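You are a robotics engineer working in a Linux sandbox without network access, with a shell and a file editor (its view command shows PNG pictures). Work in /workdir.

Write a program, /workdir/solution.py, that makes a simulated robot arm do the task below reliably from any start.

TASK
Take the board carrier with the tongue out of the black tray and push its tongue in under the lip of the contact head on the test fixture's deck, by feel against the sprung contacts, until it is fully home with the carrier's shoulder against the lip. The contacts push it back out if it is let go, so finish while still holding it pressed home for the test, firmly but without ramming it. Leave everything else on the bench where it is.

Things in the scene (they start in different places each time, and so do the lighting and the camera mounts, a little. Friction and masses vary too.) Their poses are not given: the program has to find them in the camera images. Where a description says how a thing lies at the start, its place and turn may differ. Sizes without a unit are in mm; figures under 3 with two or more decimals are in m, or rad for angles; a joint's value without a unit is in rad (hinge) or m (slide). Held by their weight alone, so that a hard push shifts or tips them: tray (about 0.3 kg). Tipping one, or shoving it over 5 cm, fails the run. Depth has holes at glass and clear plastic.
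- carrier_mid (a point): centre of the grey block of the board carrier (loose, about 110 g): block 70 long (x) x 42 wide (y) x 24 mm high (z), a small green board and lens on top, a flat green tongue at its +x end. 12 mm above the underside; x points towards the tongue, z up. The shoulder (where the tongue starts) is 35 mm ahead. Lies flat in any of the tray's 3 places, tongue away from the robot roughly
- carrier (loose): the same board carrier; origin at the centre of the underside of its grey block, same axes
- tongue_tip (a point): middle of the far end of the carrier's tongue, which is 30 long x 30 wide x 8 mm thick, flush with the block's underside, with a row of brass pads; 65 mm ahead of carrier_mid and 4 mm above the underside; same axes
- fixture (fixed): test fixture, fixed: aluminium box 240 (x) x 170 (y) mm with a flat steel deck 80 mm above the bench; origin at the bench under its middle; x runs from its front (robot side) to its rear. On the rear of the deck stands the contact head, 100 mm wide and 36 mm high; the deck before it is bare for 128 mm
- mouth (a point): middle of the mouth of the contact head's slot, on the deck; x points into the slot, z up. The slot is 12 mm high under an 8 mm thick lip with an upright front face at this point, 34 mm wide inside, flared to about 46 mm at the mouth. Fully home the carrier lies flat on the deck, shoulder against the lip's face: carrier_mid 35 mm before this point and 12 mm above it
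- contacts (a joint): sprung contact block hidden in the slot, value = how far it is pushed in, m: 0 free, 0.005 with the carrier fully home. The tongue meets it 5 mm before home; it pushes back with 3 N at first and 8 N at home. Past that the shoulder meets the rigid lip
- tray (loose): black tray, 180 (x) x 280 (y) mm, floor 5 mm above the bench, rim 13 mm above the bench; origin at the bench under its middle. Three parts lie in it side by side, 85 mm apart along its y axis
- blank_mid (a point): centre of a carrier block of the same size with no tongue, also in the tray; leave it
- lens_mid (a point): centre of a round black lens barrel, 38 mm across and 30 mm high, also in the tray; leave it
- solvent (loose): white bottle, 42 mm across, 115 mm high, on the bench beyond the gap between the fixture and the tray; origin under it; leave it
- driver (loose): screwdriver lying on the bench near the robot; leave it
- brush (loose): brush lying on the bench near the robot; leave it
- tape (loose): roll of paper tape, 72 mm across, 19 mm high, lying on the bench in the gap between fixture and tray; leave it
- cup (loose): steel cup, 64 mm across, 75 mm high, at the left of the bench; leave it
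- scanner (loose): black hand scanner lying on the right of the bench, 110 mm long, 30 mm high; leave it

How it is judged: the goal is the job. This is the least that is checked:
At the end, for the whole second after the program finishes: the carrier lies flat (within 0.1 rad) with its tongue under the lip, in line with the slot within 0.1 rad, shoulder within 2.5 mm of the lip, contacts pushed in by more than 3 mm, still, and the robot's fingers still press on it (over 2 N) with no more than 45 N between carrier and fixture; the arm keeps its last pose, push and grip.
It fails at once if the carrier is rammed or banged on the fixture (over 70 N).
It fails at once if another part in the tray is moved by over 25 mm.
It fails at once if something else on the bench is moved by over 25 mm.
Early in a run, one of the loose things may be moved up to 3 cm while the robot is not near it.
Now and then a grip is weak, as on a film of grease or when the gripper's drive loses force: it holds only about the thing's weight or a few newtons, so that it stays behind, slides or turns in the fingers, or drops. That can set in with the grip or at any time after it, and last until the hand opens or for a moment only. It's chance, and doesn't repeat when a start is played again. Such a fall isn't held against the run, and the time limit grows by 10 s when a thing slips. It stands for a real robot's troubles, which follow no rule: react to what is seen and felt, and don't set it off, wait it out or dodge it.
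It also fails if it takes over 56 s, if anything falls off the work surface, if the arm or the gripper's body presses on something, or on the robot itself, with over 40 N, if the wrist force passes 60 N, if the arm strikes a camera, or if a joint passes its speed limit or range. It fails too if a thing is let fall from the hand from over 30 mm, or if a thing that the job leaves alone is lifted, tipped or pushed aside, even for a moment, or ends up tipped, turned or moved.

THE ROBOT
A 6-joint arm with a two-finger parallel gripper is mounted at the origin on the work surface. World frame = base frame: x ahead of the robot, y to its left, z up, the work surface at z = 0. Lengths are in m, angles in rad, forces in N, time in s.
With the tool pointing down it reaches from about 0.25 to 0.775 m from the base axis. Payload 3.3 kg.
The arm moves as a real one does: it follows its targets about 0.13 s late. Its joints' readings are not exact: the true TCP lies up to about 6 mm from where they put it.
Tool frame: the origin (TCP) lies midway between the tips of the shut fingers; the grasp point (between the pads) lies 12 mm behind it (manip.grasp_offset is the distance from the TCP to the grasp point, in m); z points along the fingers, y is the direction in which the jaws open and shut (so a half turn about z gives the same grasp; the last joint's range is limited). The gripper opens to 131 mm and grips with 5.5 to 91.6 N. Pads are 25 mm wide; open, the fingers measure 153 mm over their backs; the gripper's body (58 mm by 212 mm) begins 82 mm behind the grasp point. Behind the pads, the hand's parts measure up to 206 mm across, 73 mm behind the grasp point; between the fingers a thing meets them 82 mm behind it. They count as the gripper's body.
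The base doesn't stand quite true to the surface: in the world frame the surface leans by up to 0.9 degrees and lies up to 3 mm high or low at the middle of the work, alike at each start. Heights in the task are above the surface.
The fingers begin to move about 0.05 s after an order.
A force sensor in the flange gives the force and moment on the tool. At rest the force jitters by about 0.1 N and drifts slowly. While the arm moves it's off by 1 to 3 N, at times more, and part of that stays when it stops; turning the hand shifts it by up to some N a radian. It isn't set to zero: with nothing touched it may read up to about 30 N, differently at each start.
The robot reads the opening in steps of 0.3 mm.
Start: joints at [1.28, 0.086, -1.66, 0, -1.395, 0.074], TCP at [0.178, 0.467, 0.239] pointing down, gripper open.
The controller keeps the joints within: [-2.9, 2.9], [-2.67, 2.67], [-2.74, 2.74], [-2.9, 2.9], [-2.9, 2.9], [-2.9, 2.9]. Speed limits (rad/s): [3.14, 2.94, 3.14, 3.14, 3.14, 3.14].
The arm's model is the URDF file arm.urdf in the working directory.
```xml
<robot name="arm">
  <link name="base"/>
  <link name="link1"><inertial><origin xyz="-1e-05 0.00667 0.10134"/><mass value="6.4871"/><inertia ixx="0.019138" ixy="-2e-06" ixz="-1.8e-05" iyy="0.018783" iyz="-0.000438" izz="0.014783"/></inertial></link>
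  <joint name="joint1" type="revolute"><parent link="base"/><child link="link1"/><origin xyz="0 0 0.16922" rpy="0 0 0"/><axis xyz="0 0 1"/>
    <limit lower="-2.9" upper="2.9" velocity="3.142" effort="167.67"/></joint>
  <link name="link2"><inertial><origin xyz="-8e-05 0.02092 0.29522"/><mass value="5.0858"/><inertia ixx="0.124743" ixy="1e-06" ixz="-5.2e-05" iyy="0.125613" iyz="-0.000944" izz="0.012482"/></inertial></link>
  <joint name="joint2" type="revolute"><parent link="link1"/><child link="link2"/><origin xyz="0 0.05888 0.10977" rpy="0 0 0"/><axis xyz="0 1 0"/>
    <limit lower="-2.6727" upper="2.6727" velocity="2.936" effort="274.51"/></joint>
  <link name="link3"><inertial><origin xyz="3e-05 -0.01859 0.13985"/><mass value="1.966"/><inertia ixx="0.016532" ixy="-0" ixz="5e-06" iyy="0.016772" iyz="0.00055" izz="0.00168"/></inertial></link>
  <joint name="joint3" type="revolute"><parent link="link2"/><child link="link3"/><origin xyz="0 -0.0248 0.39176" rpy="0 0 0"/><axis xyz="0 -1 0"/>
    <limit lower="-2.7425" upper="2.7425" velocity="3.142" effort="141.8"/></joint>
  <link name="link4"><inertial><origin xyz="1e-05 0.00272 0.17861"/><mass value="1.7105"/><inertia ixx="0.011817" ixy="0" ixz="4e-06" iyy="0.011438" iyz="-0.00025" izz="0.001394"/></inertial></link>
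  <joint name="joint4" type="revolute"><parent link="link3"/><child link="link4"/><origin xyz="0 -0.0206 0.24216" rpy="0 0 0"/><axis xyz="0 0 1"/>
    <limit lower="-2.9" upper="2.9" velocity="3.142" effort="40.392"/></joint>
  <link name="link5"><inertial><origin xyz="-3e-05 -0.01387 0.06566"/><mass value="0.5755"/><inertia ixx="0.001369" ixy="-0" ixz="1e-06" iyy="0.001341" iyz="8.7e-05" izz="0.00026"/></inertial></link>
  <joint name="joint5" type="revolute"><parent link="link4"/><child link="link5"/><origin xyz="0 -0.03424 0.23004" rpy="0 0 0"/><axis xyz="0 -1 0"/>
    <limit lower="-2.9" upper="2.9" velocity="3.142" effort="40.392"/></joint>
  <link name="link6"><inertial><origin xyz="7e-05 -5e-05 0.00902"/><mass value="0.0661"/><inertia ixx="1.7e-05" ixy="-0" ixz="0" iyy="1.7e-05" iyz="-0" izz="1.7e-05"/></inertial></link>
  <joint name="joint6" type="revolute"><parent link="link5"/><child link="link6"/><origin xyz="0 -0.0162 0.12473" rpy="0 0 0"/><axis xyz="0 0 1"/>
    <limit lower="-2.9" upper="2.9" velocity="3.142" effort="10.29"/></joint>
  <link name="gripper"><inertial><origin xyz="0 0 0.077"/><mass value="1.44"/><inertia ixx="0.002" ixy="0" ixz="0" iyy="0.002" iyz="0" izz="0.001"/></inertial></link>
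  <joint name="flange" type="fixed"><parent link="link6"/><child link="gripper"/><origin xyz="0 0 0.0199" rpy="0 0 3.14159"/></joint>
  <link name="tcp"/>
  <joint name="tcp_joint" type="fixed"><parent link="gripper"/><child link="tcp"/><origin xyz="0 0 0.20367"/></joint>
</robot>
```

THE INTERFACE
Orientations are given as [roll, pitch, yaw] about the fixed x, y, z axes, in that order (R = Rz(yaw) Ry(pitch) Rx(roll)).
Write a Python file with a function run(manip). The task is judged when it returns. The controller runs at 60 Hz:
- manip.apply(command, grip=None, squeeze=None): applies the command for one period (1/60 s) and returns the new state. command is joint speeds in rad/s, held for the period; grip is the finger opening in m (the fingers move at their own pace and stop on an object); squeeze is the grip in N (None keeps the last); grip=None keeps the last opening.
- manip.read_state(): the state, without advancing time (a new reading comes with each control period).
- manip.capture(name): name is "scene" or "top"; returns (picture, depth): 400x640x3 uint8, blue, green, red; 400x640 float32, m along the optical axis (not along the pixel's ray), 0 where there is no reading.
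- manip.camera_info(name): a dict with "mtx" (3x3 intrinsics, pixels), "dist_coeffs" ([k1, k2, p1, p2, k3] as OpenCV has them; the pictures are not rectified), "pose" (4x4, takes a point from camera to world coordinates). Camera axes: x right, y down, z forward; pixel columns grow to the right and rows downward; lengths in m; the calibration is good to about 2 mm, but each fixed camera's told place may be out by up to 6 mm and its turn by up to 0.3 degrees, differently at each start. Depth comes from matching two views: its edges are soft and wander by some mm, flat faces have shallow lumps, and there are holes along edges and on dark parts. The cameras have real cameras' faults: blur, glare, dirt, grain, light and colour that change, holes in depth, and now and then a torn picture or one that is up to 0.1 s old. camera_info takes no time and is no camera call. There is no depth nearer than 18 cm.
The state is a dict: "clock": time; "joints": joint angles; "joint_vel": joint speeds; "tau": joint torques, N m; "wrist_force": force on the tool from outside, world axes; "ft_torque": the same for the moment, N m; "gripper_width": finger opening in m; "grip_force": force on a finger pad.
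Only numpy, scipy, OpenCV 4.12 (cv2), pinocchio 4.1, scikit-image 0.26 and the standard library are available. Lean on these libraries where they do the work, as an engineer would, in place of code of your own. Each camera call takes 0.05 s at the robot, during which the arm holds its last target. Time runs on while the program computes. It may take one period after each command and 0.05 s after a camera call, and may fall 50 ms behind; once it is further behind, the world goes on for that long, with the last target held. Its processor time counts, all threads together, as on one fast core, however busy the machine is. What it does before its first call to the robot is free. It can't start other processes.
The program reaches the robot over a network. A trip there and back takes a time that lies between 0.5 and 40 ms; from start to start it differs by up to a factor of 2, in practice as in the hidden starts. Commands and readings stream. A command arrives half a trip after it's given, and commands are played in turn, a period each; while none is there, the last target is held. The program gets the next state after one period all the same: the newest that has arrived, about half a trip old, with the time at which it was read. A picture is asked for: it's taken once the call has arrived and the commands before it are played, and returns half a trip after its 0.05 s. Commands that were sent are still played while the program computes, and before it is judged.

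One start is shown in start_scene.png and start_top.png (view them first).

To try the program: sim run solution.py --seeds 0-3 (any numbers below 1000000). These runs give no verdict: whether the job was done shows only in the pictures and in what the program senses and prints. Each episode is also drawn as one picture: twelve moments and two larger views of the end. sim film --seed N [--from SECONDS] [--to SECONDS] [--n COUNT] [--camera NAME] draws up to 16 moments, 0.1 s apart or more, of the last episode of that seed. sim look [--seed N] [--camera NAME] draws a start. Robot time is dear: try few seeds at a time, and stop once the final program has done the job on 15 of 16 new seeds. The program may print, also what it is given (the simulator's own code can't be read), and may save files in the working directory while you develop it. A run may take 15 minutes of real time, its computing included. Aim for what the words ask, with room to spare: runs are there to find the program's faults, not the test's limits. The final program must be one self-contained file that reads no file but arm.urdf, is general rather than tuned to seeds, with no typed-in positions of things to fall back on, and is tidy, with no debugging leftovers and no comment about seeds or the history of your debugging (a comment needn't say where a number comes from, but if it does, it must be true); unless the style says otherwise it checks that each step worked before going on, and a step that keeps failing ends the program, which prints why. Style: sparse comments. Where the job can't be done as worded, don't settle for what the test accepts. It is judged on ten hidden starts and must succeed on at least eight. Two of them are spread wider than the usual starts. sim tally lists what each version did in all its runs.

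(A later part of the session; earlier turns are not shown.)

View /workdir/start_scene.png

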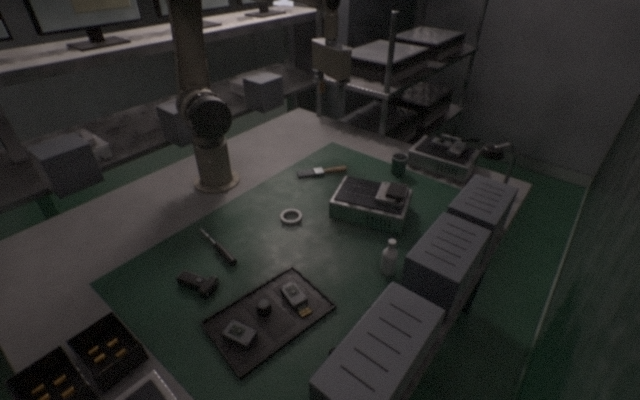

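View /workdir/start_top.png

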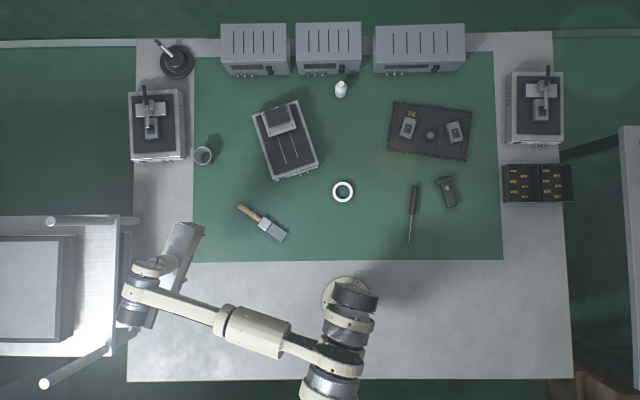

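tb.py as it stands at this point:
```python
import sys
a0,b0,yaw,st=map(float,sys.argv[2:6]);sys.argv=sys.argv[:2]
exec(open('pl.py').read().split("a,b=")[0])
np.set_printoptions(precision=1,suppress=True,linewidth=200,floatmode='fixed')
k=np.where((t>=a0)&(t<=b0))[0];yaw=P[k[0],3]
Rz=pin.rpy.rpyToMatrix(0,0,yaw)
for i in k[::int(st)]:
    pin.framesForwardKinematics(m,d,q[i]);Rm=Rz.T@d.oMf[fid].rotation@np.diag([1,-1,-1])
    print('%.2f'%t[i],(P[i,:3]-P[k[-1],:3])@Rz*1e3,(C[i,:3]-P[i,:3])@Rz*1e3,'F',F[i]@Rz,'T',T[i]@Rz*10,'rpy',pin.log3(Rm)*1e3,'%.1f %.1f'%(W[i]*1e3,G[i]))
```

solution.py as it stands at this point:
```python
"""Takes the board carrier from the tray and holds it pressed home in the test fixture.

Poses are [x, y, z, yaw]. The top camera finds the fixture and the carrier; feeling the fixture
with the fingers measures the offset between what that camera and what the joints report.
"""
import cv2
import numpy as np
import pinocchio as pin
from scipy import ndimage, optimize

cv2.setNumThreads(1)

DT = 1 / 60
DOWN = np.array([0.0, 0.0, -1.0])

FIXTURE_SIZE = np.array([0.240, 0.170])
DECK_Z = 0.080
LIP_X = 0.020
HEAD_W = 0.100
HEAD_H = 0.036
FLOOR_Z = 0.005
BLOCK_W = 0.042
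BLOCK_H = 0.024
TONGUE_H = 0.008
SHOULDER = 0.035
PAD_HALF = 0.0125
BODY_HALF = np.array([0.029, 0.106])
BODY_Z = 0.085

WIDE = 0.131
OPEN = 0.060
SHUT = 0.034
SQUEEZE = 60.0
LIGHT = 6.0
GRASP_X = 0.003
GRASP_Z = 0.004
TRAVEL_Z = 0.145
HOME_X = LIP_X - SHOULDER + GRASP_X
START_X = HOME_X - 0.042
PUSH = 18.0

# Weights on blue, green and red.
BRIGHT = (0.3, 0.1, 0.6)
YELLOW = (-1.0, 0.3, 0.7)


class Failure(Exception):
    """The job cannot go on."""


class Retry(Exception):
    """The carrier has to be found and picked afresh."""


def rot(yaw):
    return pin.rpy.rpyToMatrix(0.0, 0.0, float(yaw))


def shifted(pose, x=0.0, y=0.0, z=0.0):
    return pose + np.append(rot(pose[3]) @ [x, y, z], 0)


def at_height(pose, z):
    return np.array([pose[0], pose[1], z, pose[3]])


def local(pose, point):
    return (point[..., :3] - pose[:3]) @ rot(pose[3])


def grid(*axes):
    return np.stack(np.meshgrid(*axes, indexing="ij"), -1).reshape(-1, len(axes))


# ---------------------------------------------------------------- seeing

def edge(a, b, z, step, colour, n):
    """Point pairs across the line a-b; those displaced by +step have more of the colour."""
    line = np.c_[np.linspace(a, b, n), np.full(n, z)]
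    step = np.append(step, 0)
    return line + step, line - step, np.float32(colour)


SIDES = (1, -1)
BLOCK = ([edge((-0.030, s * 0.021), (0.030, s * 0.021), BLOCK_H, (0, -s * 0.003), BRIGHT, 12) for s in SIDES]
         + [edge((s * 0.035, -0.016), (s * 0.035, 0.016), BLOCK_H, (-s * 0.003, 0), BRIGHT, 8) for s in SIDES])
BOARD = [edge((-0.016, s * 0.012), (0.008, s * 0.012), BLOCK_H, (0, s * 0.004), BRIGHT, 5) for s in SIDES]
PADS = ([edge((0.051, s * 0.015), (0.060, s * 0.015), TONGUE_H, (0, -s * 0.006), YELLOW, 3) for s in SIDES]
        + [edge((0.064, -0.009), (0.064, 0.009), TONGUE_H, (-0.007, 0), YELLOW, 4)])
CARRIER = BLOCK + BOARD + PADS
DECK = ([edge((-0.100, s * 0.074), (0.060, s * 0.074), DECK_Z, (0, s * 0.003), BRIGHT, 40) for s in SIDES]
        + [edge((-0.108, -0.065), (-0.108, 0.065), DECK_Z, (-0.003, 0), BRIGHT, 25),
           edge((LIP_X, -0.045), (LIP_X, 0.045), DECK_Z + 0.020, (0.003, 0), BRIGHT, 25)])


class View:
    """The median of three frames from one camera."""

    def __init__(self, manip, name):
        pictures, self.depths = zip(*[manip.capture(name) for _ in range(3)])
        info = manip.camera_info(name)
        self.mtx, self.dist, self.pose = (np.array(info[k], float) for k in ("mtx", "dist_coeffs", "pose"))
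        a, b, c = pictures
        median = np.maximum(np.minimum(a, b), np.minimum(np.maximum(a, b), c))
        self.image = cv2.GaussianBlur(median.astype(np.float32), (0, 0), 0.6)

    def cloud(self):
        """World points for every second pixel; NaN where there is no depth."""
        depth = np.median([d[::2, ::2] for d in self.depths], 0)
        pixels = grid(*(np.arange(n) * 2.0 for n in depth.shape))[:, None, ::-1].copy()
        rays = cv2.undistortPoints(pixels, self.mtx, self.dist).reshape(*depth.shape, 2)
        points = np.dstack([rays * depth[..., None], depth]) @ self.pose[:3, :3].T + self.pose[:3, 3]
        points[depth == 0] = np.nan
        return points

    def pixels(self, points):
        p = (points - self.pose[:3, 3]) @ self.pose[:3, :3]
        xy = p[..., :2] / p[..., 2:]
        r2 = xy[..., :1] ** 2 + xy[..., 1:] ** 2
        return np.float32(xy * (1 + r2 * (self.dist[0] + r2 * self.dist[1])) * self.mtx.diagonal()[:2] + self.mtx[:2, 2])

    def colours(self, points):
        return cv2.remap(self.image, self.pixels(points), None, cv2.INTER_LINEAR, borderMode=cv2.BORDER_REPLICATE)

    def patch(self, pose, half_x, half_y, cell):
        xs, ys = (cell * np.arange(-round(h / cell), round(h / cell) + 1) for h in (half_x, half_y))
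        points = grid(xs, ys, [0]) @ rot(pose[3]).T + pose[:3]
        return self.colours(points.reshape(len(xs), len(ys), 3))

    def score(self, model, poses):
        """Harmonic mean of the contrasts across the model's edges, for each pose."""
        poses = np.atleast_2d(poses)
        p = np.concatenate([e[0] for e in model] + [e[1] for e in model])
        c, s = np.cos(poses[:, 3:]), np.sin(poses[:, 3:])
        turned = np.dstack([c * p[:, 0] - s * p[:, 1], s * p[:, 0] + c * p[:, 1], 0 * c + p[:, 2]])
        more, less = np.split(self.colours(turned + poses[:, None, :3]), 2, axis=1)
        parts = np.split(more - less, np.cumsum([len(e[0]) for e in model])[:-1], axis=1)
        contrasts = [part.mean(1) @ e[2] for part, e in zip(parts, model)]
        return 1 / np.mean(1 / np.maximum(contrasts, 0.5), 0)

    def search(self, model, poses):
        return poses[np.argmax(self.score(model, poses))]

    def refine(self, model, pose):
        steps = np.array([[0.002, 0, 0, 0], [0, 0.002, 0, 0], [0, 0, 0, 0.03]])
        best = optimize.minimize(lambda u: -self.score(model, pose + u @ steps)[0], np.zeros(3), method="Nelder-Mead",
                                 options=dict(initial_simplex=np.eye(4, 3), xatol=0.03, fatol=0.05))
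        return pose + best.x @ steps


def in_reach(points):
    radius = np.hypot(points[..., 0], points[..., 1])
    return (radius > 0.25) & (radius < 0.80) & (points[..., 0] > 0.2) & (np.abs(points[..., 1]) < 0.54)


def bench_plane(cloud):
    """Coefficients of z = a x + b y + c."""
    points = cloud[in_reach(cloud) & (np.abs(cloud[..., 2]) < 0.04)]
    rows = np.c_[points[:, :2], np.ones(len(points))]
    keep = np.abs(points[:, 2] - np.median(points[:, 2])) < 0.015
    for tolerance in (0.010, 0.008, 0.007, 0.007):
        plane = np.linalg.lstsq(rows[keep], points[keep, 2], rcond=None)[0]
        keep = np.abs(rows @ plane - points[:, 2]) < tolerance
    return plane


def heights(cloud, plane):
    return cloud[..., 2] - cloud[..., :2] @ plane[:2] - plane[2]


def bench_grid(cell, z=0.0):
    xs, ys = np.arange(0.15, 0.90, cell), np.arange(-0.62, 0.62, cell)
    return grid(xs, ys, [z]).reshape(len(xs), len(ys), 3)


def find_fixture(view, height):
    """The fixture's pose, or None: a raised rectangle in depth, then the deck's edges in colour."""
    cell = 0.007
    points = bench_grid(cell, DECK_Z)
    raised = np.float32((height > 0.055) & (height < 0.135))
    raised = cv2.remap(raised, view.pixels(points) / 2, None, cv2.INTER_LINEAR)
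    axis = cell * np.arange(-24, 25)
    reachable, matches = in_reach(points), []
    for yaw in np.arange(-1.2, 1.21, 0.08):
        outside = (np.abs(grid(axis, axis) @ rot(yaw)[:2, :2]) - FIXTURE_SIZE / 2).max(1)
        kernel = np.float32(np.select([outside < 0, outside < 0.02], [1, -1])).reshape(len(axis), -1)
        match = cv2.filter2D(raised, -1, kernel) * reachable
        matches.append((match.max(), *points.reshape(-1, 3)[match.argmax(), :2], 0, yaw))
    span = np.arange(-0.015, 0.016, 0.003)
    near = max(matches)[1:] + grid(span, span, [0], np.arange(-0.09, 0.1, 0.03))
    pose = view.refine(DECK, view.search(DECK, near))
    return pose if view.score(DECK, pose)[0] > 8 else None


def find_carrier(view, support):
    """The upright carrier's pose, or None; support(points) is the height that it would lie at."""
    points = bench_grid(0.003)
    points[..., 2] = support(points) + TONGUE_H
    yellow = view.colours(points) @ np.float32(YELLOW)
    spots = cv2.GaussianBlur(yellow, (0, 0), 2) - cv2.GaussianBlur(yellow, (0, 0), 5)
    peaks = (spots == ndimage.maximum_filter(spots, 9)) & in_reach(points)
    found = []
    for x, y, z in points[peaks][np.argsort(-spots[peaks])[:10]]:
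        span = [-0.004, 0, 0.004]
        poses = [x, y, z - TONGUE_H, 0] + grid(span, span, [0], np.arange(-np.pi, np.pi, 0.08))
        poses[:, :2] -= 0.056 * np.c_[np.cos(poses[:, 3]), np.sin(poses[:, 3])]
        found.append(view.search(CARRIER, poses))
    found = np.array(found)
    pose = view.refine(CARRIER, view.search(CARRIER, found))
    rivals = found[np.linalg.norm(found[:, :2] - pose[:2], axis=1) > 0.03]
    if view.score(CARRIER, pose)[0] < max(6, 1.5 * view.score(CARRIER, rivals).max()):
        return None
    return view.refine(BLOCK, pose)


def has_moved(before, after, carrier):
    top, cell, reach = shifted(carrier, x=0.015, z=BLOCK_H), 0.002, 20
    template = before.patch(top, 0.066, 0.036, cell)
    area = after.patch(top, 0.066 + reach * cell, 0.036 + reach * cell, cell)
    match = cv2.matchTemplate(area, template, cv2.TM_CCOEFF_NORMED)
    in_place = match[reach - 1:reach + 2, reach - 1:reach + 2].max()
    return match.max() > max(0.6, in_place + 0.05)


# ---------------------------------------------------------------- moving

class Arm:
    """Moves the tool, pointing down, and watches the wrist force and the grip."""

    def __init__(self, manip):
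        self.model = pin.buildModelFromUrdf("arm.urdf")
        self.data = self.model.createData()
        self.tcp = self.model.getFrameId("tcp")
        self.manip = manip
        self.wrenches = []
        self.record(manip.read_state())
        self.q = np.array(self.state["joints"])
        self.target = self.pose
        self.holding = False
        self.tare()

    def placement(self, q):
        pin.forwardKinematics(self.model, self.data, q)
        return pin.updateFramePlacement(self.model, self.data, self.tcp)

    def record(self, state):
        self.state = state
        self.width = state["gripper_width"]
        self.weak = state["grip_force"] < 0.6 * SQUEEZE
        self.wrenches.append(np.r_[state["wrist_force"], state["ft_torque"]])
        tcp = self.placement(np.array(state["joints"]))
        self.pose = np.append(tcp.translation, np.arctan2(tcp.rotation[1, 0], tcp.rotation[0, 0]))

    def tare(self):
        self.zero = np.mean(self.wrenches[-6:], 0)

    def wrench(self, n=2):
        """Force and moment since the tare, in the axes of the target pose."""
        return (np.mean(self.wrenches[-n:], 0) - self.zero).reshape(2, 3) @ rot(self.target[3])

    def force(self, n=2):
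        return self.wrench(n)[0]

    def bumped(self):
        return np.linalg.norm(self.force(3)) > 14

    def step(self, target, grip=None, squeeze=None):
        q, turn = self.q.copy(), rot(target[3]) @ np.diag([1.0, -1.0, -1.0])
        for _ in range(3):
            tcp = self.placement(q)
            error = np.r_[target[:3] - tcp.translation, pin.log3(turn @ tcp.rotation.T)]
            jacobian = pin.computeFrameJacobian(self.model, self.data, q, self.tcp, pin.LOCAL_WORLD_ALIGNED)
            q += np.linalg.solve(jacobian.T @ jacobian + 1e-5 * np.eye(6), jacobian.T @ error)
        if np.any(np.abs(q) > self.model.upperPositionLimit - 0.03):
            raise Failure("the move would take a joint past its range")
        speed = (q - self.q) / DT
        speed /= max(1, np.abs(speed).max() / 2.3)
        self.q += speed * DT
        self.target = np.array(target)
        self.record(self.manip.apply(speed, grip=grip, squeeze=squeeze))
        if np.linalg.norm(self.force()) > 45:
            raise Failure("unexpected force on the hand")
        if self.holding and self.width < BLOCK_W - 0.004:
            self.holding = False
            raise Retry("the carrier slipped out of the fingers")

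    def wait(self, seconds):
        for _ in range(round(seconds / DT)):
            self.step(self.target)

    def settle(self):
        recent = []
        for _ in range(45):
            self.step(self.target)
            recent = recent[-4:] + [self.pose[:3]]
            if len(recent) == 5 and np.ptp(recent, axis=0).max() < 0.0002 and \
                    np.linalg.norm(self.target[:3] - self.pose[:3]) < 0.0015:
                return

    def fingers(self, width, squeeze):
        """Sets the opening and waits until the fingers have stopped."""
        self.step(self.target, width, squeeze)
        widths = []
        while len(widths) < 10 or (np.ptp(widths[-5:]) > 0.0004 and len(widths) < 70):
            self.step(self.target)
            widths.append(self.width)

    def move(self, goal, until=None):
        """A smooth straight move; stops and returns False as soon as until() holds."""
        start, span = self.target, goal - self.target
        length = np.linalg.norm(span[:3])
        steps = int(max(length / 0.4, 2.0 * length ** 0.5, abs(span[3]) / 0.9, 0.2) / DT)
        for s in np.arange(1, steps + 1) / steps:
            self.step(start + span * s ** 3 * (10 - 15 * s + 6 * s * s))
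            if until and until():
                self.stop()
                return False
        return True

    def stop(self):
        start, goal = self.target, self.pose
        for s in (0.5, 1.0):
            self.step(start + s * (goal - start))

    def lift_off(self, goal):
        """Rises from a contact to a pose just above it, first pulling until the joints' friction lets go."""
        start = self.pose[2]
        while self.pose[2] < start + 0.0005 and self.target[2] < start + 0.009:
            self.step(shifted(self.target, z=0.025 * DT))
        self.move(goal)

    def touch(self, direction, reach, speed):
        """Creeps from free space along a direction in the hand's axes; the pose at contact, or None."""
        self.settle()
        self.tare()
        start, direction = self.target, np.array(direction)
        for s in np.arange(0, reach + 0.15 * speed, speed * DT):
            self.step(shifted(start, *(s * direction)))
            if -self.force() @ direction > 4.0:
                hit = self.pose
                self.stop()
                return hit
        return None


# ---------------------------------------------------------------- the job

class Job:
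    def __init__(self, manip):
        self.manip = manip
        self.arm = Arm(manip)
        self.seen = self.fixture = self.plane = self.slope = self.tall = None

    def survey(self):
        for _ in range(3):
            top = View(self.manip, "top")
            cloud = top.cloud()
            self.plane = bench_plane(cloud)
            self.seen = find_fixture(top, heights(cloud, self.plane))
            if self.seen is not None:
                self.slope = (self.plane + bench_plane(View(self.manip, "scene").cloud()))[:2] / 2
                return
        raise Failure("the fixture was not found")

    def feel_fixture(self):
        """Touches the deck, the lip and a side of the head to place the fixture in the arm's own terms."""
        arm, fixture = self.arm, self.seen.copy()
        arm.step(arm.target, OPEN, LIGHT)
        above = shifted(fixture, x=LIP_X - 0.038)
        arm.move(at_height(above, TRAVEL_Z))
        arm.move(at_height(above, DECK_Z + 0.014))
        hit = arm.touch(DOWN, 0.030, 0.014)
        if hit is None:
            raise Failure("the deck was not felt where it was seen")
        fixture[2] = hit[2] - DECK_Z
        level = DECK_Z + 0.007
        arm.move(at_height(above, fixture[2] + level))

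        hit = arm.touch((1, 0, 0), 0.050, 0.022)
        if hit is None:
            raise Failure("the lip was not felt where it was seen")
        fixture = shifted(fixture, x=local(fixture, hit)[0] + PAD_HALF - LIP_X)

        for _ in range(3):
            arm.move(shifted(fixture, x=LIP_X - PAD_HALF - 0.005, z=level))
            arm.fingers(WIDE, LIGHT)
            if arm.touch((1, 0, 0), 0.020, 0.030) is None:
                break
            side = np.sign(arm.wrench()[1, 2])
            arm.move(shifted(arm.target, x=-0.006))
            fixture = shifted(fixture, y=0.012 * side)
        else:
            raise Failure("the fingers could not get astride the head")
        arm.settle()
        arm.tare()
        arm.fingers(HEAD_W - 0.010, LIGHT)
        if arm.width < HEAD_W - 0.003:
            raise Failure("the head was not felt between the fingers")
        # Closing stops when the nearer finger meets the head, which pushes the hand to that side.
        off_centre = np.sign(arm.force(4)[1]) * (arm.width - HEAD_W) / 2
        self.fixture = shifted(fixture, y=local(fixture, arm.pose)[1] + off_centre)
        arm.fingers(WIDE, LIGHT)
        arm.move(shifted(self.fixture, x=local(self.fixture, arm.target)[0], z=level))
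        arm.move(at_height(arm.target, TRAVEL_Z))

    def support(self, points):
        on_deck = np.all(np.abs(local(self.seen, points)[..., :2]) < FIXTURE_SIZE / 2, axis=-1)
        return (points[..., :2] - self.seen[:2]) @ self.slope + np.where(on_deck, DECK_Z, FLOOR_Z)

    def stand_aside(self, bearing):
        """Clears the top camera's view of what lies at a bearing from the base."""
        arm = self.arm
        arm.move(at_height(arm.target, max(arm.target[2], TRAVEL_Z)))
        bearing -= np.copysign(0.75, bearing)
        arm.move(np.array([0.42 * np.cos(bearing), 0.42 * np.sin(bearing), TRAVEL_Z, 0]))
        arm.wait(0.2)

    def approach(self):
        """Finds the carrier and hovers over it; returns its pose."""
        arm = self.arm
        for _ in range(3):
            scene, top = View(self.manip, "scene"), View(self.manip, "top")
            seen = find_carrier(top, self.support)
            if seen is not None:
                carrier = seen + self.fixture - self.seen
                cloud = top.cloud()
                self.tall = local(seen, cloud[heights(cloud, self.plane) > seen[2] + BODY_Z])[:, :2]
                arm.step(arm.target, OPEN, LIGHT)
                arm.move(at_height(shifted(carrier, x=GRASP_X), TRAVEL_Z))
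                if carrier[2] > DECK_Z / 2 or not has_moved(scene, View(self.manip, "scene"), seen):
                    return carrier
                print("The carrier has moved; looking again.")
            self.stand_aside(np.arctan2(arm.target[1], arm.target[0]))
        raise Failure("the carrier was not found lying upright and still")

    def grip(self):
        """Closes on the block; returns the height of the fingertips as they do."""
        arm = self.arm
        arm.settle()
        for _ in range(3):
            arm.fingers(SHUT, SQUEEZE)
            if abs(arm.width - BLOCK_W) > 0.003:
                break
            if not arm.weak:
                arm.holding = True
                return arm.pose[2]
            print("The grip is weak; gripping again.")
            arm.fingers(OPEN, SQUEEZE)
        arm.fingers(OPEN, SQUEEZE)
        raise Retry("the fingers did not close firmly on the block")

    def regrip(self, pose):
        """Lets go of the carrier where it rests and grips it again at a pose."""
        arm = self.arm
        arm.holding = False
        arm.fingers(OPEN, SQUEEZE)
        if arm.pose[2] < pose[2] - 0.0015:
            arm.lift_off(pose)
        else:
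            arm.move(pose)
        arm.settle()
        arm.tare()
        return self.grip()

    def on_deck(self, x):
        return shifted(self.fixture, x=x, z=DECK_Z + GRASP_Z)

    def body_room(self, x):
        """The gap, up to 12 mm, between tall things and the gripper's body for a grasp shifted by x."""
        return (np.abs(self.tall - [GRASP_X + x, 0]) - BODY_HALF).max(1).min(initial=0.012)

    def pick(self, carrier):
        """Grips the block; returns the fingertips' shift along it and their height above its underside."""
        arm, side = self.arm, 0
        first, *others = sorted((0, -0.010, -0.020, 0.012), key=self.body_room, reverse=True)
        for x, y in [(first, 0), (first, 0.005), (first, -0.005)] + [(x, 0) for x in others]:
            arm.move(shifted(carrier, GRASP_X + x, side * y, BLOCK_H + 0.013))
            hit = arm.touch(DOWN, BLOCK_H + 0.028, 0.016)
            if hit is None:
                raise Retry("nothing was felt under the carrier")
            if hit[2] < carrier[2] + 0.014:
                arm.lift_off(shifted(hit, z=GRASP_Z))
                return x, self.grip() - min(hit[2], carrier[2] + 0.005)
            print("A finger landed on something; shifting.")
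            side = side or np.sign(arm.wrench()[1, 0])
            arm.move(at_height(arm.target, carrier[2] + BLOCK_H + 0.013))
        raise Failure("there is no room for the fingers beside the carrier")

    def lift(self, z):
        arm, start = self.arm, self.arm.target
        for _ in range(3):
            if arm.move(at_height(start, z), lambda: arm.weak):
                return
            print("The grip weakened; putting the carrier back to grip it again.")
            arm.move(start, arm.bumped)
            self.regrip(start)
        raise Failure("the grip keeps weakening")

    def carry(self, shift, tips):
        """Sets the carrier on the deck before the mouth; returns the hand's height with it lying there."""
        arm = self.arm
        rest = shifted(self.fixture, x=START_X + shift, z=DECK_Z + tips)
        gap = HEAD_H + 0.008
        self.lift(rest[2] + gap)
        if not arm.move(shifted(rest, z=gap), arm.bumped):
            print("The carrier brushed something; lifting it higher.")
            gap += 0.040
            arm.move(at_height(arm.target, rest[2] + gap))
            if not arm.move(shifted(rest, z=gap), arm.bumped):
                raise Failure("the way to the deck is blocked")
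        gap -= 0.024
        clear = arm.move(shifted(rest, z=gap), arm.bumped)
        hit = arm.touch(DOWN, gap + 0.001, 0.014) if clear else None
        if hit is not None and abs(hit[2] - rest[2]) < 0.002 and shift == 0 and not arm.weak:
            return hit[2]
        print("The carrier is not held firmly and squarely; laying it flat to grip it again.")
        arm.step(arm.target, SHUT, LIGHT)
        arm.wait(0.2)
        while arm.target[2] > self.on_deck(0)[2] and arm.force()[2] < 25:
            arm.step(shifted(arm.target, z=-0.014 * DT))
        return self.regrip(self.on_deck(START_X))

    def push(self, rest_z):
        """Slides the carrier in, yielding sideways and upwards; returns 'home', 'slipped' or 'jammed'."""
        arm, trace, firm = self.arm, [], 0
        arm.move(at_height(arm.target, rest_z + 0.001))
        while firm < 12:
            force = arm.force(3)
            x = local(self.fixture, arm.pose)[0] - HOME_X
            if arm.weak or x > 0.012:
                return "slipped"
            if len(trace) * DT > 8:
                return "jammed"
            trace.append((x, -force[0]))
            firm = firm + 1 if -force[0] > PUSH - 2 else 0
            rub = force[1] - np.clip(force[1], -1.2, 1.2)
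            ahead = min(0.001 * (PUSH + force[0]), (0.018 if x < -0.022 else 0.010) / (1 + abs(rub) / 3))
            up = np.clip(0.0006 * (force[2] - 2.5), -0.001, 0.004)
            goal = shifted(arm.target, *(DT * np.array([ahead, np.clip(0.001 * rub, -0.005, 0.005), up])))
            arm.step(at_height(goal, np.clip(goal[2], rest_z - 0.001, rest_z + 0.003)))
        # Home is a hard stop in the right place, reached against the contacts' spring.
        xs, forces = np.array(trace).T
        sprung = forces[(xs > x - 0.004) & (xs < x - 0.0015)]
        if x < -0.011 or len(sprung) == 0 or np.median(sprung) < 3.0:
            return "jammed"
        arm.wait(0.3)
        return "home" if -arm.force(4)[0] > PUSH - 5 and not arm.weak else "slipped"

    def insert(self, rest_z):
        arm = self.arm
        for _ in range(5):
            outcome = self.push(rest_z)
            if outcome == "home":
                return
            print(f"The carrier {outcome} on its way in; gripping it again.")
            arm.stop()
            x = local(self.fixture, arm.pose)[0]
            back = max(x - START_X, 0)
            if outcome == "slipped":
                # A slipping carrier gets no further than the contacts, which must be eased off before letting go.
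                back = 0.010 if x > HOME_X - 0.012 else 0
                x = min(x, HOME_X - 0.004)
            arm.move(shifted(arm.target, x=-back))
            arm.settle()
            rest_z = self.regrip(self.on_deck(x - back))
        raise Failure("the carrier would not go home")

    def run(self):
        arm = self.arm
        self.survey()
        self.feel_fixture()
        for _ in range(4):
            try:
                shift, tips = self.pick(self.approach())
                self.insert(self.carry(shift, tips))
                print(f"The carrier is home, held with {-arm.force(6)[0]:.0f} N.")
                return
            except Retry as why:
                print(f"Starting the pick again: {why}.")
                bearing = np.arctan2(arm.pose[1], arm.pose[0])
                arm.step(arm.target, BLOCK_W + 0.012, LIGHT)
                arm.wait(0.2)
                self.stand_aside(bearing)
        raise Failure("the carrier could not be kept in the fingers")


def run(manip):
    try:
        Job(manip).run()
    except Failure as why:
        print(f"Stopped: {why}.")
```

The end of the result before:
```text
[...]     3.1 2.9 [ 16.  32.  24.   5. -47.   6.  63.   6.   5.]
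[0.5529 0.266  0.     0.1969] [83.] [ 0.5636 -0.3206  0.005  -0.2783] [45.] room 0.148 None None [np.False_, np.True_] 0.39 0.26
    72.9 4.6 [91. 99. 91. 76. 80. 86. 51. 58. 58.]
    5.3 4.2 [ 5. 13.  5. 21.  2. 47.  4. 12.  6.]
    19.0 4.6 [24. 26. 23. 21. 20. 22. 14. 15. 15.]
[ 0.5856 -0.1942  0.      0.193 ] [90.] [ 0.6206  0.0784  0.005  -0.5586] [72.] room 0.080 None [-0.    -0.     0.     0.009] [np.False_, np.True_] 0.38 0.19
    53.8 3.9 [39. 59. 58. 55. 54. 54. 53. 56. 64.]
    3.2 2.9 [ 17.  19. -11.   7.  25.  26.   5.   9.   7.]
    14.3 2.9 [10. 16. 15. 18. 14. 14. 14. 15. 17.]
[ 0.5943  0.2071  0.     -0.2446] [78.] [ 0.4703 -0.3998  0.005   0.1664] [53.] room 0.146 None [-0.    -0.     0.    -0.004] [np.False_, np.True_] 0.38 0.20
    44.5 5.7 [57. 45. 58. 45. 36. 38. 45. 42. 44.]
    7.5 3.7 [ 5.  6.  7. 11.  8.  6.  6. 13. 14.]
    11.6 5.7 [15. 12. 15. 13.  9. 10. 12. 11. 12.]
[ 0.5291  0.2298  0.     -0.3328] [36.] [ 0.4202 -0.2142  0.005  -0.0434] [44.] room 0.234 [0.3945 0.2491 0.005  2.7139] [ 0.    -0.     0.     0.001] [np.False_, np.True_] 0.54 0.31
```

```bash
cd /workdir; sed -i 's/max(6, 1.5 \* view.score/max(13, 2 * view.score/; s/\[:10\]\]:/[:14]]:/' solution.py
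cat > inj.py <<'E'

_apply = Log.apply
ST = dict(t0=None, done=False, grip=None, sq=None, n=0)
def apply(s, c, grip=None, squeeze=None):
    if grip is not None: ST['grip'] = grip
    if squeeze is not None: ST['sq'] = squeeze
    if s.rows and ST['t0'] is None and s.rows[-1][2]['grip_force'] > 50: ST['t0'] = s.rows[-1][2]['clock']
    if ST['t0'] and not ST['done']:
        t = s.rows[-1][2]['clock'] - ST['t0']
        if MODE == 'drop' and t > WHEN:
            ST['n'] += 1; grip = 0.05 if ST['n'] < 14 else ST['grip']; ST['done'] = ST['n'] >= 14
        if MODE == 'weak' and t > WHEN:
            if ST['grip'] > 0.05: ST['done'] = True; squeeze = ST['sq']
            else: squeeze = 5.5
    return _apply(s, c, grip, squeeze)
Log.apply = apply
E
mk(){ cat solution.py log.py inj.py > $1; echo "MODE,WHEN='$2',$3" >> $1; }
mk i1.py drop 0.15; mk i2.py drop 1.35; mk i3.py weak 0.4; mk i4.py weak 8.2
(sim run i1.py --seeds 9; sim run i2.py --seeds 10-11; sim run i3.py --seeds 12; sim run i4.py --seeds 13) 2>&1
```

```text
seed 9: ran (27.23 s, 0.4 s of it while the program computed)
  peaks (forces smoothed over 0.04 s; joint_speed as a share of its limit): {'wrist_N': 21.23, 'joint_speed': 0.65}
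  printed:
     9.7 feel_fixture None (array([ 0.586, -0.194,  0.   ,  0.192]), array([-8.198,  0.461, -3.831,  0.   ]), array([ 0.009, -0.002]))
     11.2 approach [ 0.612  0.079  0.001 -0.536] 
     15.8 pick (0, 0.00481311793873046) (-1.3972746842691626, 0.041752)
    The grip weakened; putting the carrier back to grip it again.
     17.4 regrip 0.0038 -72.37735610810964
     21.4 carry 0.0808 4.588314834365309
     25.9 push home (array([ 0.166, -0.218,  4.869]), array([-16.613,  -1.515,   4.271]), 59.997382164001465)
    The carrier is home, held with 17 N.
    logs/2045406.pkl
seed 9 drawn, picture: /workdir/pics/film_28_9.png
1 run
seed 10: ran (29.61 s, 0.6 s of it while the program computed)
  peaks (forces smoothed over 0.04 s; joint_speed as a share of its limit): {'wrist_N': 21.79, 'joint_speed': 0.6}
  printed:
     9.9 feel_fixture None (array([ 0.594,  0.207,  0.   , -0.25 ]), array([-1.04 ,  1.205, -5.532,  0.   ]), array([ 0.007, -0.002]))
     12.0 approach [ 0.469 -0.399  0.     0.151] 
     16.5 pick (0, 0.004865590727926528) (1.0047018110053447, 0.041752)
    The grip weakened; putting the carrier back to grip it again.
     18.2 regrip 0.0051 -69.37089546160355
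    The grip weakened; putting the carrier back to grip it again.
     19.5 regrip 0.0051 -69.36643330594345
     24.1 carry 0.0788 4.339911152655223
     28.2 push home (array([-3.225,  0.196,  4.583]), array([-16.595,   0.023,   4.227]), 60.003653168678284)
    The carrier is home, held with 17 N.
    logs/2053651.pkl
seed 11: ran (27.64 s, 0.74 s of it while the program computed)
  peaks (forces smoothed over 0.04 s; joint_speed as a share of its limit): {'wrist_N': 35.0, 'joint_speed': 0.55}
  printed:
     10.3 feel_fixture None (array([ 0.529,  0.23 ,  0.   , -0.33 ]), array([ 5.845,  0.882, -5.799,  0.   ]), array([ 0.   , -0.006]))
     12.1 approach [ 0.426 -0.213  0.002 -0.041] 
     17.0 pick (0, 0.004504296832618382) (-1.260192923279368, 0.041752)
    Starting the pick again: the carrier slipped out of the fingers.
    Stopped: the carrier was not found lying upright and still.
    logs/2054514.pkl
seed 10 drawn, picture: /workdir/pics/film_30_10.png
seed 11 drawn, picture: /workdir/pics/film_30_11.png
2 run
seed 12: ran (29.15 s, 0.28 s of it while the program computed)
  peaks (forces smoothed over 0.04 s; joint_speed as a share of its limit): {'wrist_N': 25.68, 'joint_speed': 0.63}
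  printed:
     10.0 feel_fixture None (array([ 0.554, -0.244,  0.   , -0.227]), array([-2.255, -4.457, -3.781,  0.   ]), array([ 0.009, -0.004]))
     11.9 approach [ 0.44   0.275 -0.001  0.132] 
     16.6 pick (0, 0.004318745715530009) (-0.6603844323709134, 0.041752)
    The grip weakened; putting the carrier back to grip it again.
     18.4 regrip 0.0023 -73.90302072553665
     22.8 carry 0.0809 4.63540309705518
     27.9 push home (array([ 5.496, -0.082,  5.264]), array([-16.563,   0.063,   4.653]), 59.98731315135956)
    The carrier is home, held with 17 N.
    logs/2063373.pkl
seed 12 drawn, picture: /workdir/pics/film_31_12.png
1 run
seed 13: ran (29.31 s, 0.22 s of it while the program computed)
  peaks (forces smoothed over 0.04 s; joint_speed as a share of its limit): {'wrist_N': 21.65, 'joint_speed': 0.63}
  printed:
     9.5 feel_fixture None (array([ 0.54 , -0.191,  0.   , -0.167]), array([-7.492, -0.4  , -3.966,  0.   ]), array([ 0.009, -0.003]))
     11.3 approach [ 0.528  0.266 -0.    -0.42 ] 
     16.1 pick (0, 0.004758304114192563) (-1.1378060207838154, 0.041752)
     20.4 carry 0.0809 4.8402517298231915
     24.2 push slipped (array([ 0.166, -0.121,  4.971]), array([-10.577,  -0.52 ,   4.27 ]), 5.496914908289909)
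    The carrier slipped on its way in; gripping it again.
     25.8 regrip 0.0806 4.530563562979512
     28.0 push home (array([-4.186, -1.135,  4.914]), array([-16.461,   0.497,   4.796]), 60.007376074790955)
    The carrier is home, held with 16 N.
    logs/2072669.pkl
seed 13 drawn, picture: /workdir/pics/film_32_13.png
1 run
```

```bash
cd /workdir; sim film --seed 11 --from 17.6 --to 20.6 --n 12; python3 tb.py logs/2054514.pkl 18 20.2 0 3; python3 - <<'E'
import pickle,cv2,numpy as np
L=pickle.load(open('logs/2054514.pkl','rb'))
tops=[s for s in L['shots'] if s[0]=='top'];sc=[s for s in L['shots'] if s[0]=='scene']
cv2.imwrite('pics/a.png',np.vstack([np.hstack([cv2.resize(t[2][0][40:280,200:520],None,fx=2.8,fy=2.8,interpolation=cv2.INTER_CUBIC) for t in X]) for X in ((tops[-7],tops[-4]),(tops[-1],(0,0,(sc[-1][2][0][120:],))))]))
E
```

View /workdir/pics/a.png

```text
picture: /workdir/pics/part_2_11.png
18.01 [ 42.4 -84.7 -24.3] [-0.2 27.5 -0.6] F [-1.7 -2.4 -1.4] T [-1.7  0.3  0.0] rpy [-1.0 -3.1 -0.0] 41.8 59.9
18.06 [ 42.7 -75.8 -24.5] [ 0.5 35.8 -0.5] F [-2.6 -1.5 -1.9] T [-1.9  0.5  0.0] rpy [-0.7 -2.3 -6.7] 41.8 59.9
18.11 [ 43.2 -63.5 -24.6] [ 1.2 44.1 -0.4] F [-4.6 -2.3 -1.0] T [-1.9  0.6 -0.0] rpy [ -0.3  -1.2 -15.5] 41.8 59.9
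18.16 [ 44.0 -47.6 -24.6] [ 1.9 52.2 -0.4] F [-3.3 -3.0 -1.3] T [-1.9  0.6 -0.0] rpy [ -0.1  -0.3 -26.2] 41.8 59.9
18.21 [ 45.1 -28.2 -24.5] [ 2.5 59.7 -0.5] F [-2.7 -1.2 -2.9] T [-1.7  0.5  0.0] rpy [  0.1   0.4 -38.8] 41.8 59.9
18.26 [ 46.6  -5.7 -24.4] [ 2.9 66.2 -0.6] F [-1.4  0.3 -3.3] T [-1.6  0.4  0.1] rpy [  0.1   0.7 -53.1] 41.8 59.9
18.31 [ 48.3  19.8 -24.1] [ 3.1 71.5 -0.9] F [-3.2 -0.6 -2.8] T [-1.3  0.5  0.1] rpy [  0.1   0.7 -68.8] 41.8 59.9
18.36 [ 50.2  47.7 -23.9] [ 3.1 75.4 -1.1] F [-0.9 -1.9 -0.3] T [-0.9  0.4 -0.1] rpy [  0.0   0.5 -85.6] 41.8 59.9
18.41 [ 52.2  77.5 -23.7] [ 3.1 77.8 -1.3] F [ 0.3 -0.7 -0.2] T [-0.3 -1.8 -0.0] rpy [   0.0   -0.0 -103.3] 44.5 0.0
18.46 [ 53.3 108.5 -23.6] [ 4.0 78.7 -1.4] F [-3.8  0.6 -3.6] T [ 0.2  0.7 -0.0] rpy [   0.1   -0.2 -121.4] 48.2 0.0
18.51 [ 54.8 140.1 -23.3] [ 4.3 77.9 -1.7] F [-3.7  0.2 -1.2] T [ 0.3  0.7 -0.1] rpy [   0.4   -1.3 -139.6] 49.4 0.0
18.56 [ 57.2 171.7 -22.8] [ 3.8 75.3 -2.2] F [-1.5  1.3  1.3] T [0.7 0.5 0.1] rpy [   1.1   -3.2 -157.6] 49.7 0.0
18.61 [ 59.9 202.9 -22.4] [ 2.7 71.0 -2.6] F [-3.1  2.3  0.3] T [ 1.1  0.1 -0.0] rpy [   2.3   -5.3 -175.2] 49.1 0.0
18.66 [ 62.1 232.6 -22.3] [ 2.0 65.3 -2.7] F [-2.6  3.0  0.0] T [1.4 0.2 0.1] rpy [   2.9   -5.7 -192.0] 42.1 0.0
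18.71 [ 63.8 260.2 -22.3] [ 1.7 58.4 -2.7] F [-1.3  2.4 -0.9] T [ 1.7  0.2 -0.0] rpy [   3.1   -5.2 -207.7] 36.8 0.0
18.76 [ 65.2 285.1 -22.6] [ 0.2 33.4 -2.4] F [-2.2  5.7  1.6] T [ 3.9  0.3 -0.0] rpy [   3.2   -4.7 -220.9] 35.0 0.0
18.81 [ 66.5 303.7 -23.1] [-1.1 14.8 -1.9] F [-1.2  6.6 -0.0] T [ 5.2 -0.1  0.0] rpy [   3.7   -4.6 -227.0] 39.9 0.0
18.86 [ 66.8 313.5 -23.8] [-1.4  5.0 -1.2] F [-0.1  5.9  1.4] T [ 3.6 -0.1 -0.1] rpy [   3.4   -3.8 -231.1] 48.5 0.0
18.91 [ 66.3 317.0 -24.4] [-0.9  1.6 -0.6] F [-0.8  3.7  0.2] T [ 1.9  0.3 -0.0] rpy [   2.3   -2.3 -235.3] 51.9 0.0
18.96 [ 65.6 317.4 -24.6] [-0.2  1.1 -0.1] F [-2.3  2.1  0.6] T [ 0.8  0.5 -0.0] rpy [   1.4   -1.0 -239.1] 53.4 0.0
19.01 [ 65.4 317.3 -24.6] [-0.0  1.3  3.1] F [-2.0  1.9  0.8] T [ 0.6  0.2 -0.0] rpy [   0.9   -0.4 -241.7] 53.7 0.0
19.06 [ 64.9 317.0 -24.5] [0.5 1.6 9.4] F [-1.4  1.5 -0.4] T [0.3 0.1 0.0] rpy [  -0.2    1.1 -242.9] 54.0 0.0
19.11 [ 64.0 316.5 -23.1] [ 1.4  2.0 15.1] F [-2.8  1.5 -1.1] T [ 0.3  0.4 -0.1] rpy [  -2.4    4.1 -243.5] 54.0 0.0
19.16 [ 63.6 316.3 -19.0] [ 1.8  2.3 15.4] F [-2.5  2.4 -0.5] T [0.1 0.8 0.0] rpy [  -3.7    6.0 -243.8] 54.0 0.0
19.21 [ 64.2 316.6 -12.9] [ 1.2  1.9 10.2] F [-1.4  2.6  0.6] T [ 0.3  0.6 -0.1] rpy [  -2.9    4.8 -243.9] 54.0 0.0
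19.26 [ 65.6 317.4  -7.0] [-0.3  0.9  4.3] F [-2.3  1.4  1.5] T [ 0.4  0.3 -0.0] rpy [  -0.3    1.2 -244.0] 54.0 0.0
19.31 [ 66.8 318.1  -3.1] [-1.8 -1.3  0.4] F [-0.7  1.6  2.3] T [ 0.5 -0.1 -0.0] rpy [   2.3   -2.2 -244.0] 54.0 0.0
19.36 [ 67.0 318.2  -1.5] [-2.7 -5.2 -1.2] F [-2.2  1.5  0.0] T [ 0.3  0.6 -0.1] rpy [   3.1   -3.4 -243.9] 54.0 0.0
19.41 [ 66.9 318.1  -0.6] [ -4.1 -11.9  -2.1] F [-2.2  3.4  0.1] T [1.5 0.3 0.1] rpy [   3.8   -4.2 -239.7] 54.0 0.0
19.46 [ 66.4 316.0  -0.2] [ -5.7 -20.0  -2.5] F [-2.0  4.4  0.6] T [ 2.1 -0.2  0.0] rpy [   3.9   -4.5 -233.8] 54.0 0.0
19.51 [ 64.6 310.2  -0.6] [ -6.7 -28.0  -2.1] F [-1.9  3.6 -0.4] T [ 2.2 -0.1  0.1] rpy [   2.7   -2.8 -227.0] 54.0 0.0
19.56 [ 61.7 300.7  -1.2] [ -7.5 -35.9  -1.5] F [-1.7  3.3  0.5] T [ 2.2 -0.0  0.1] rpy [   0.8   -0.1 -218.7] 54.0 0.0
19.61 [ 58.2 287.8  -1.6] [ -8.3 -43.5  -1.1] F [-1.6  3.1  0.8] T [ 2.0  0.3 -0.0] rpy [  -1.0    2.6 -208.1] 54.0 0.0
19.66 [ 54.7 271.7  -1.8] [ -9.6 -51.0  -0.9] F [-0.9  3.0  0.4] T [ 2.0 -0.0  0.1] rpy [  -1.6    3.7 -195.2] 54.0 0.0
19.71 [ 50.9 252.5  -1.7] [-11.2 -57.7  -1.0] F [-1.7  3.4 -0.2] T [ 2.1 -0.2 -0.1] rpy [  -1.4    3.7 -179.9] 54.0 0.0
19.76 [ 46.5 230.2  -1.5] [-12.6 -63.2  -1.2] F [ 0.3  3.2 -1.0] T [ 1.7 -0.0 -0.0] rpy [  -1.1    3.6 -162.6] 54.0 0.0
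19.81 [ 41.5 205.3  -1.2] [-13.6 -67.2  -1.5] F [ 0.4  2.5 -1.8] T [1.5 0.1 0.0] rpy [  -0.8    3.4 -143.6] 54.0 0.0
19.86 [ 36.1 178.5  -1.0] [-14.3 -69.6  -1.7] F [-2.9  2.0 -2.6] T [1.1 0.1 0.1] rpy [  -0.5    3.1 -123.4] 54.0 0.0
19.91 [ 30.4 150.4  -0.7] [-14.7 -70.3  -2.0] F [-1.2  0.4  0.2] T [0.6 0.2 0.0] rpy [  -0.1    2.5 -102.5] 54.0 0.0
19.96 [ 24.7 121.7  -0.5] [-14.7 -69.4  -2.2] F [-3.7  0.7 -0.8] T [0.3 0.3 0.1] rpy [  0.2   1.5 -81.5] 54.0 0.0
20.01 [19.1 93.1 -0.3] [-14.5 -66.8  -2.4] F [-1.6  1.8 -0.2] T [-0.0  0.3 -0.0] rpy [  0.5   0.4 -61.0] 54.0 0.0
20.06 [13.6 65.3 -0.1] [-13.9 -62.5  -2.6] F [-2.5 -1.1  0.0] T [-0.4  0.4  0.0] rpy [  0.5  -0.7 -41.4] 54.0 0.0
20.11 [ 8.3 39.0 -0.0] [-12.9 -56.8  -2.7] F [-0.9  0.2 -1.9] T [-0.7  0.5  0.1] rpy [  0.4  -1.4 -23.1] 54.0 0.0
20.16 [ 3.3 14.7  0.0] [-11.5 -49.8  -2.7] F [-0.4 -0.2 -0.5] T [-1.0  0.6 -0.0] rpy [ 0.3 -1.7 -6.6] 54.0 0.0
```

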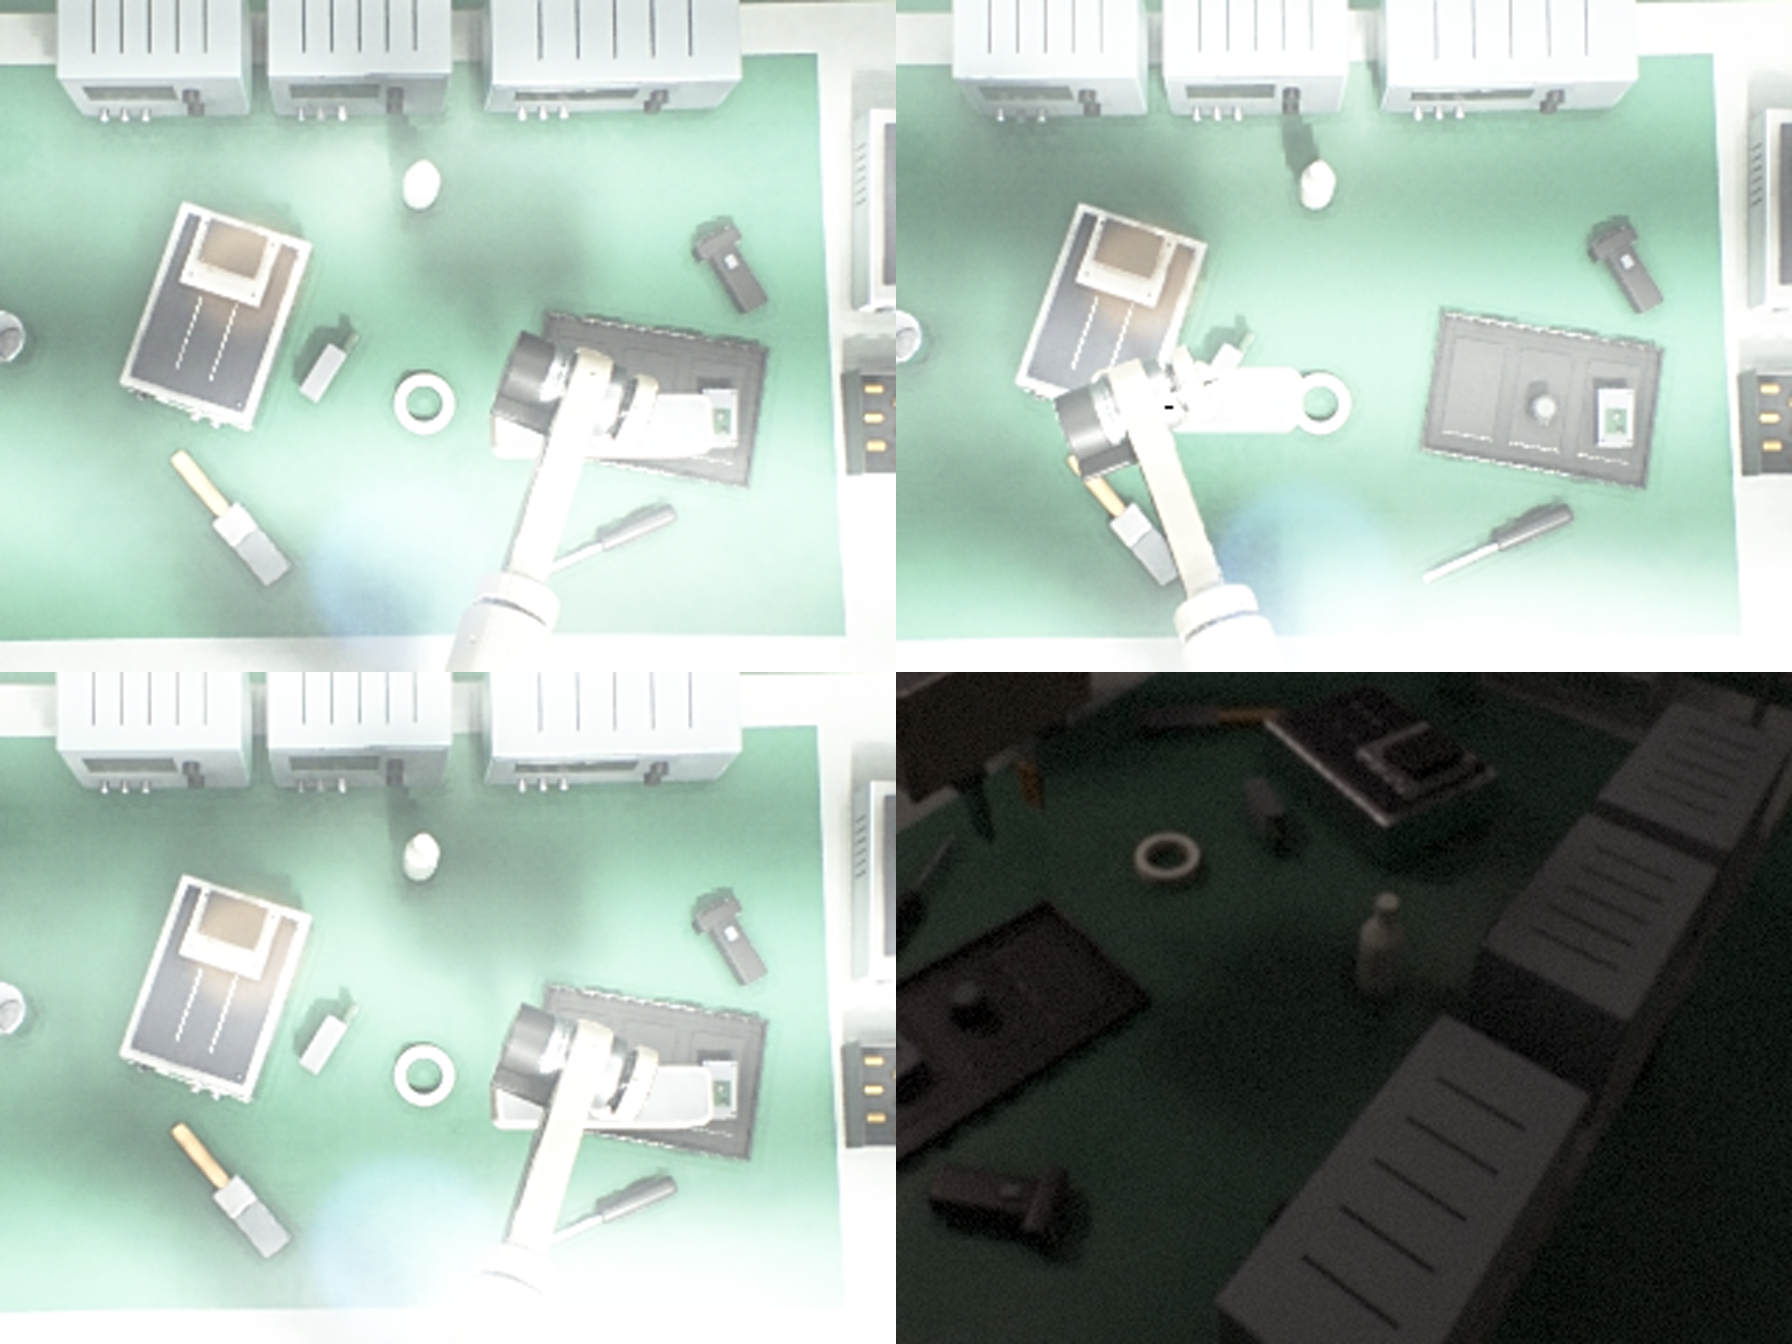

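```bash
cd /workdir; python3 - <<'E'
s=open('solution.py').read()
def rep(a,b):
    global s
    assert s.count(a)==1,a
    s=s.replace(a,b)
def between(a,b,new):
    global s
    i=s.index(a);j=s.index(b,i);s=s[:i]+new+s[j:]
between("    def stand_aside","    def approach",'''    def stand_aside(self):
        """Clears the top camera's view of the bench."""
        arm = self.arm
        arm.move(at_height(arm.target, max(arm.target[2], TRAVEL_Z)))
        arm.move(np.array([0.22, np.copysign(0.36, arm.target[1]), TRAVEL_Z, 0]))
        arm.wait(0.2)

''')
rep("self.stand_aside(np.arctan2(arm.target[1], arm.target[0]))","self.stand_aside()")
rep("                bearing = np.arctan2(arm.pose[1], arm.pose[0])\n","")
rep("self.stand_aside(bearing)","self.stand_aside()")
rep('''                self.tall = local(seen, cloud[heights(cloud, self.plane) > seen[2] + BODY_Z])[:, :2]
''','''                above = heights(cloud, self.plane) - seen[2]
                self.tall = local(seen, cloud[(above > BODY_Z) & (above < BODY_Z + 0.06)])[:, :2]
''')
open('solution.py','w').write(s)
E
python3 - <<'E'
import sys;sys.argv=['','/workdir/logs/2054514.pkl']
import os;os.chdir('/workdir')
exec(open('pl.py').read().split("a,b=")[0])
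n=np.linalg.norm(F,axis=1);i=n.argmax();print(t[i],F[i],P[i])
E
mk(){ cat solution.py log.py inj.py > $1; echo "MODE,WHEN='$2',$3" >> $1; }
mk i1.py drop 0.65; mk i2.py drop 2.9
(sim run i1.py --seeds 14; sim run i2.py --seeds 15) 2>&1
```

```text
16.0083 [-5.87955864  5.5353787  35.89809562] [ 4.29580950e-01 -2.13186918e-01 -1.16740606e-04 -4.08392715e-02]
seed 14: ran (48.37 s, 0.69 s of it while the program computed)
  peaks (forces smoothed over 0.04 s; joint_speed as a share of its limit): {'wrist_N': 26.29, 'joint_speed': 0.62}
  printed:
     10.1 feel_fixture None (array([ 0.571, -0.22 ,  0.   ,  0.253]), array([ 1.28 , -3.227, -3.781,  0.   ]), array([ 0.005, -0.003]))
     11.8 approach [ 0.481  0.203 -0.     0.218] 
     16.7 pick (0, 0.004275412517011745) (-1.3637281684734155, 0.041752)
    The grip weakened; putting the carrier back to grip it again.
    Starting the pick again: the carrier slipped out of the fingers.
     21.3 approach [0.512 0.231 0.    0.275] 
    Starting the pick again: the fingers did not close firmly on the block.
     30.3 approach [0.512 0.229 0.    0.245] 
    Starting the pick again: the fingers did not close firmly on the block.
     39.4 approach [0.513 0.228 0.    0.252] 
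    Starting the pick again: the fingers did not close firmly on the block.
    Stopped: the carrier could not be kept in the fingers.
    logs/2093797.pkl
seed 14 drawn, picture: /workdir/pics/film_33_14.png
1 run
seed 15: ran (36.85 s, 0.44 s of it while the program computed)
  peaks (forces smoothed over 0.04 s; joint_speed as a share of its limit): {'wrist_N': 25.98, 'joint_speed': 0.47}
  printed:
     10.0 feel_fixture None (array([ 0.575,  0.259,  0.   , -0.317]), array([ 0.011, -3.041, -5.882,  0.   ]), array([ 0.006, -0.001]))
     11.8 approach [ 0.518 -0.266 -0.    -0.158] 
     16.5 pick (0, 0.004763070208645165) (1.2708614574408612, 0.041752)
    Starting the pick again: the carrier slipped out of the fingers.
     23.2 approach [ 0.523  0.284  0.074 -0.34 ] 
     28.0 pick (0, 0.005438764671782642) (1.2526505601768607, 0.041752)
     30.8 carry 0.0794 5.2979259531549525
     35.5 push home (array([1.563, 0.113, 5.791]), array([-16.827,   1.182,   4.29 ]), 59.97951865196228)
    The carrier is home, held with 17 N.
    logs/2103414.pkl
seed 15 drawn, picture: /workdir/pics/film_34_15.png
1 run
```

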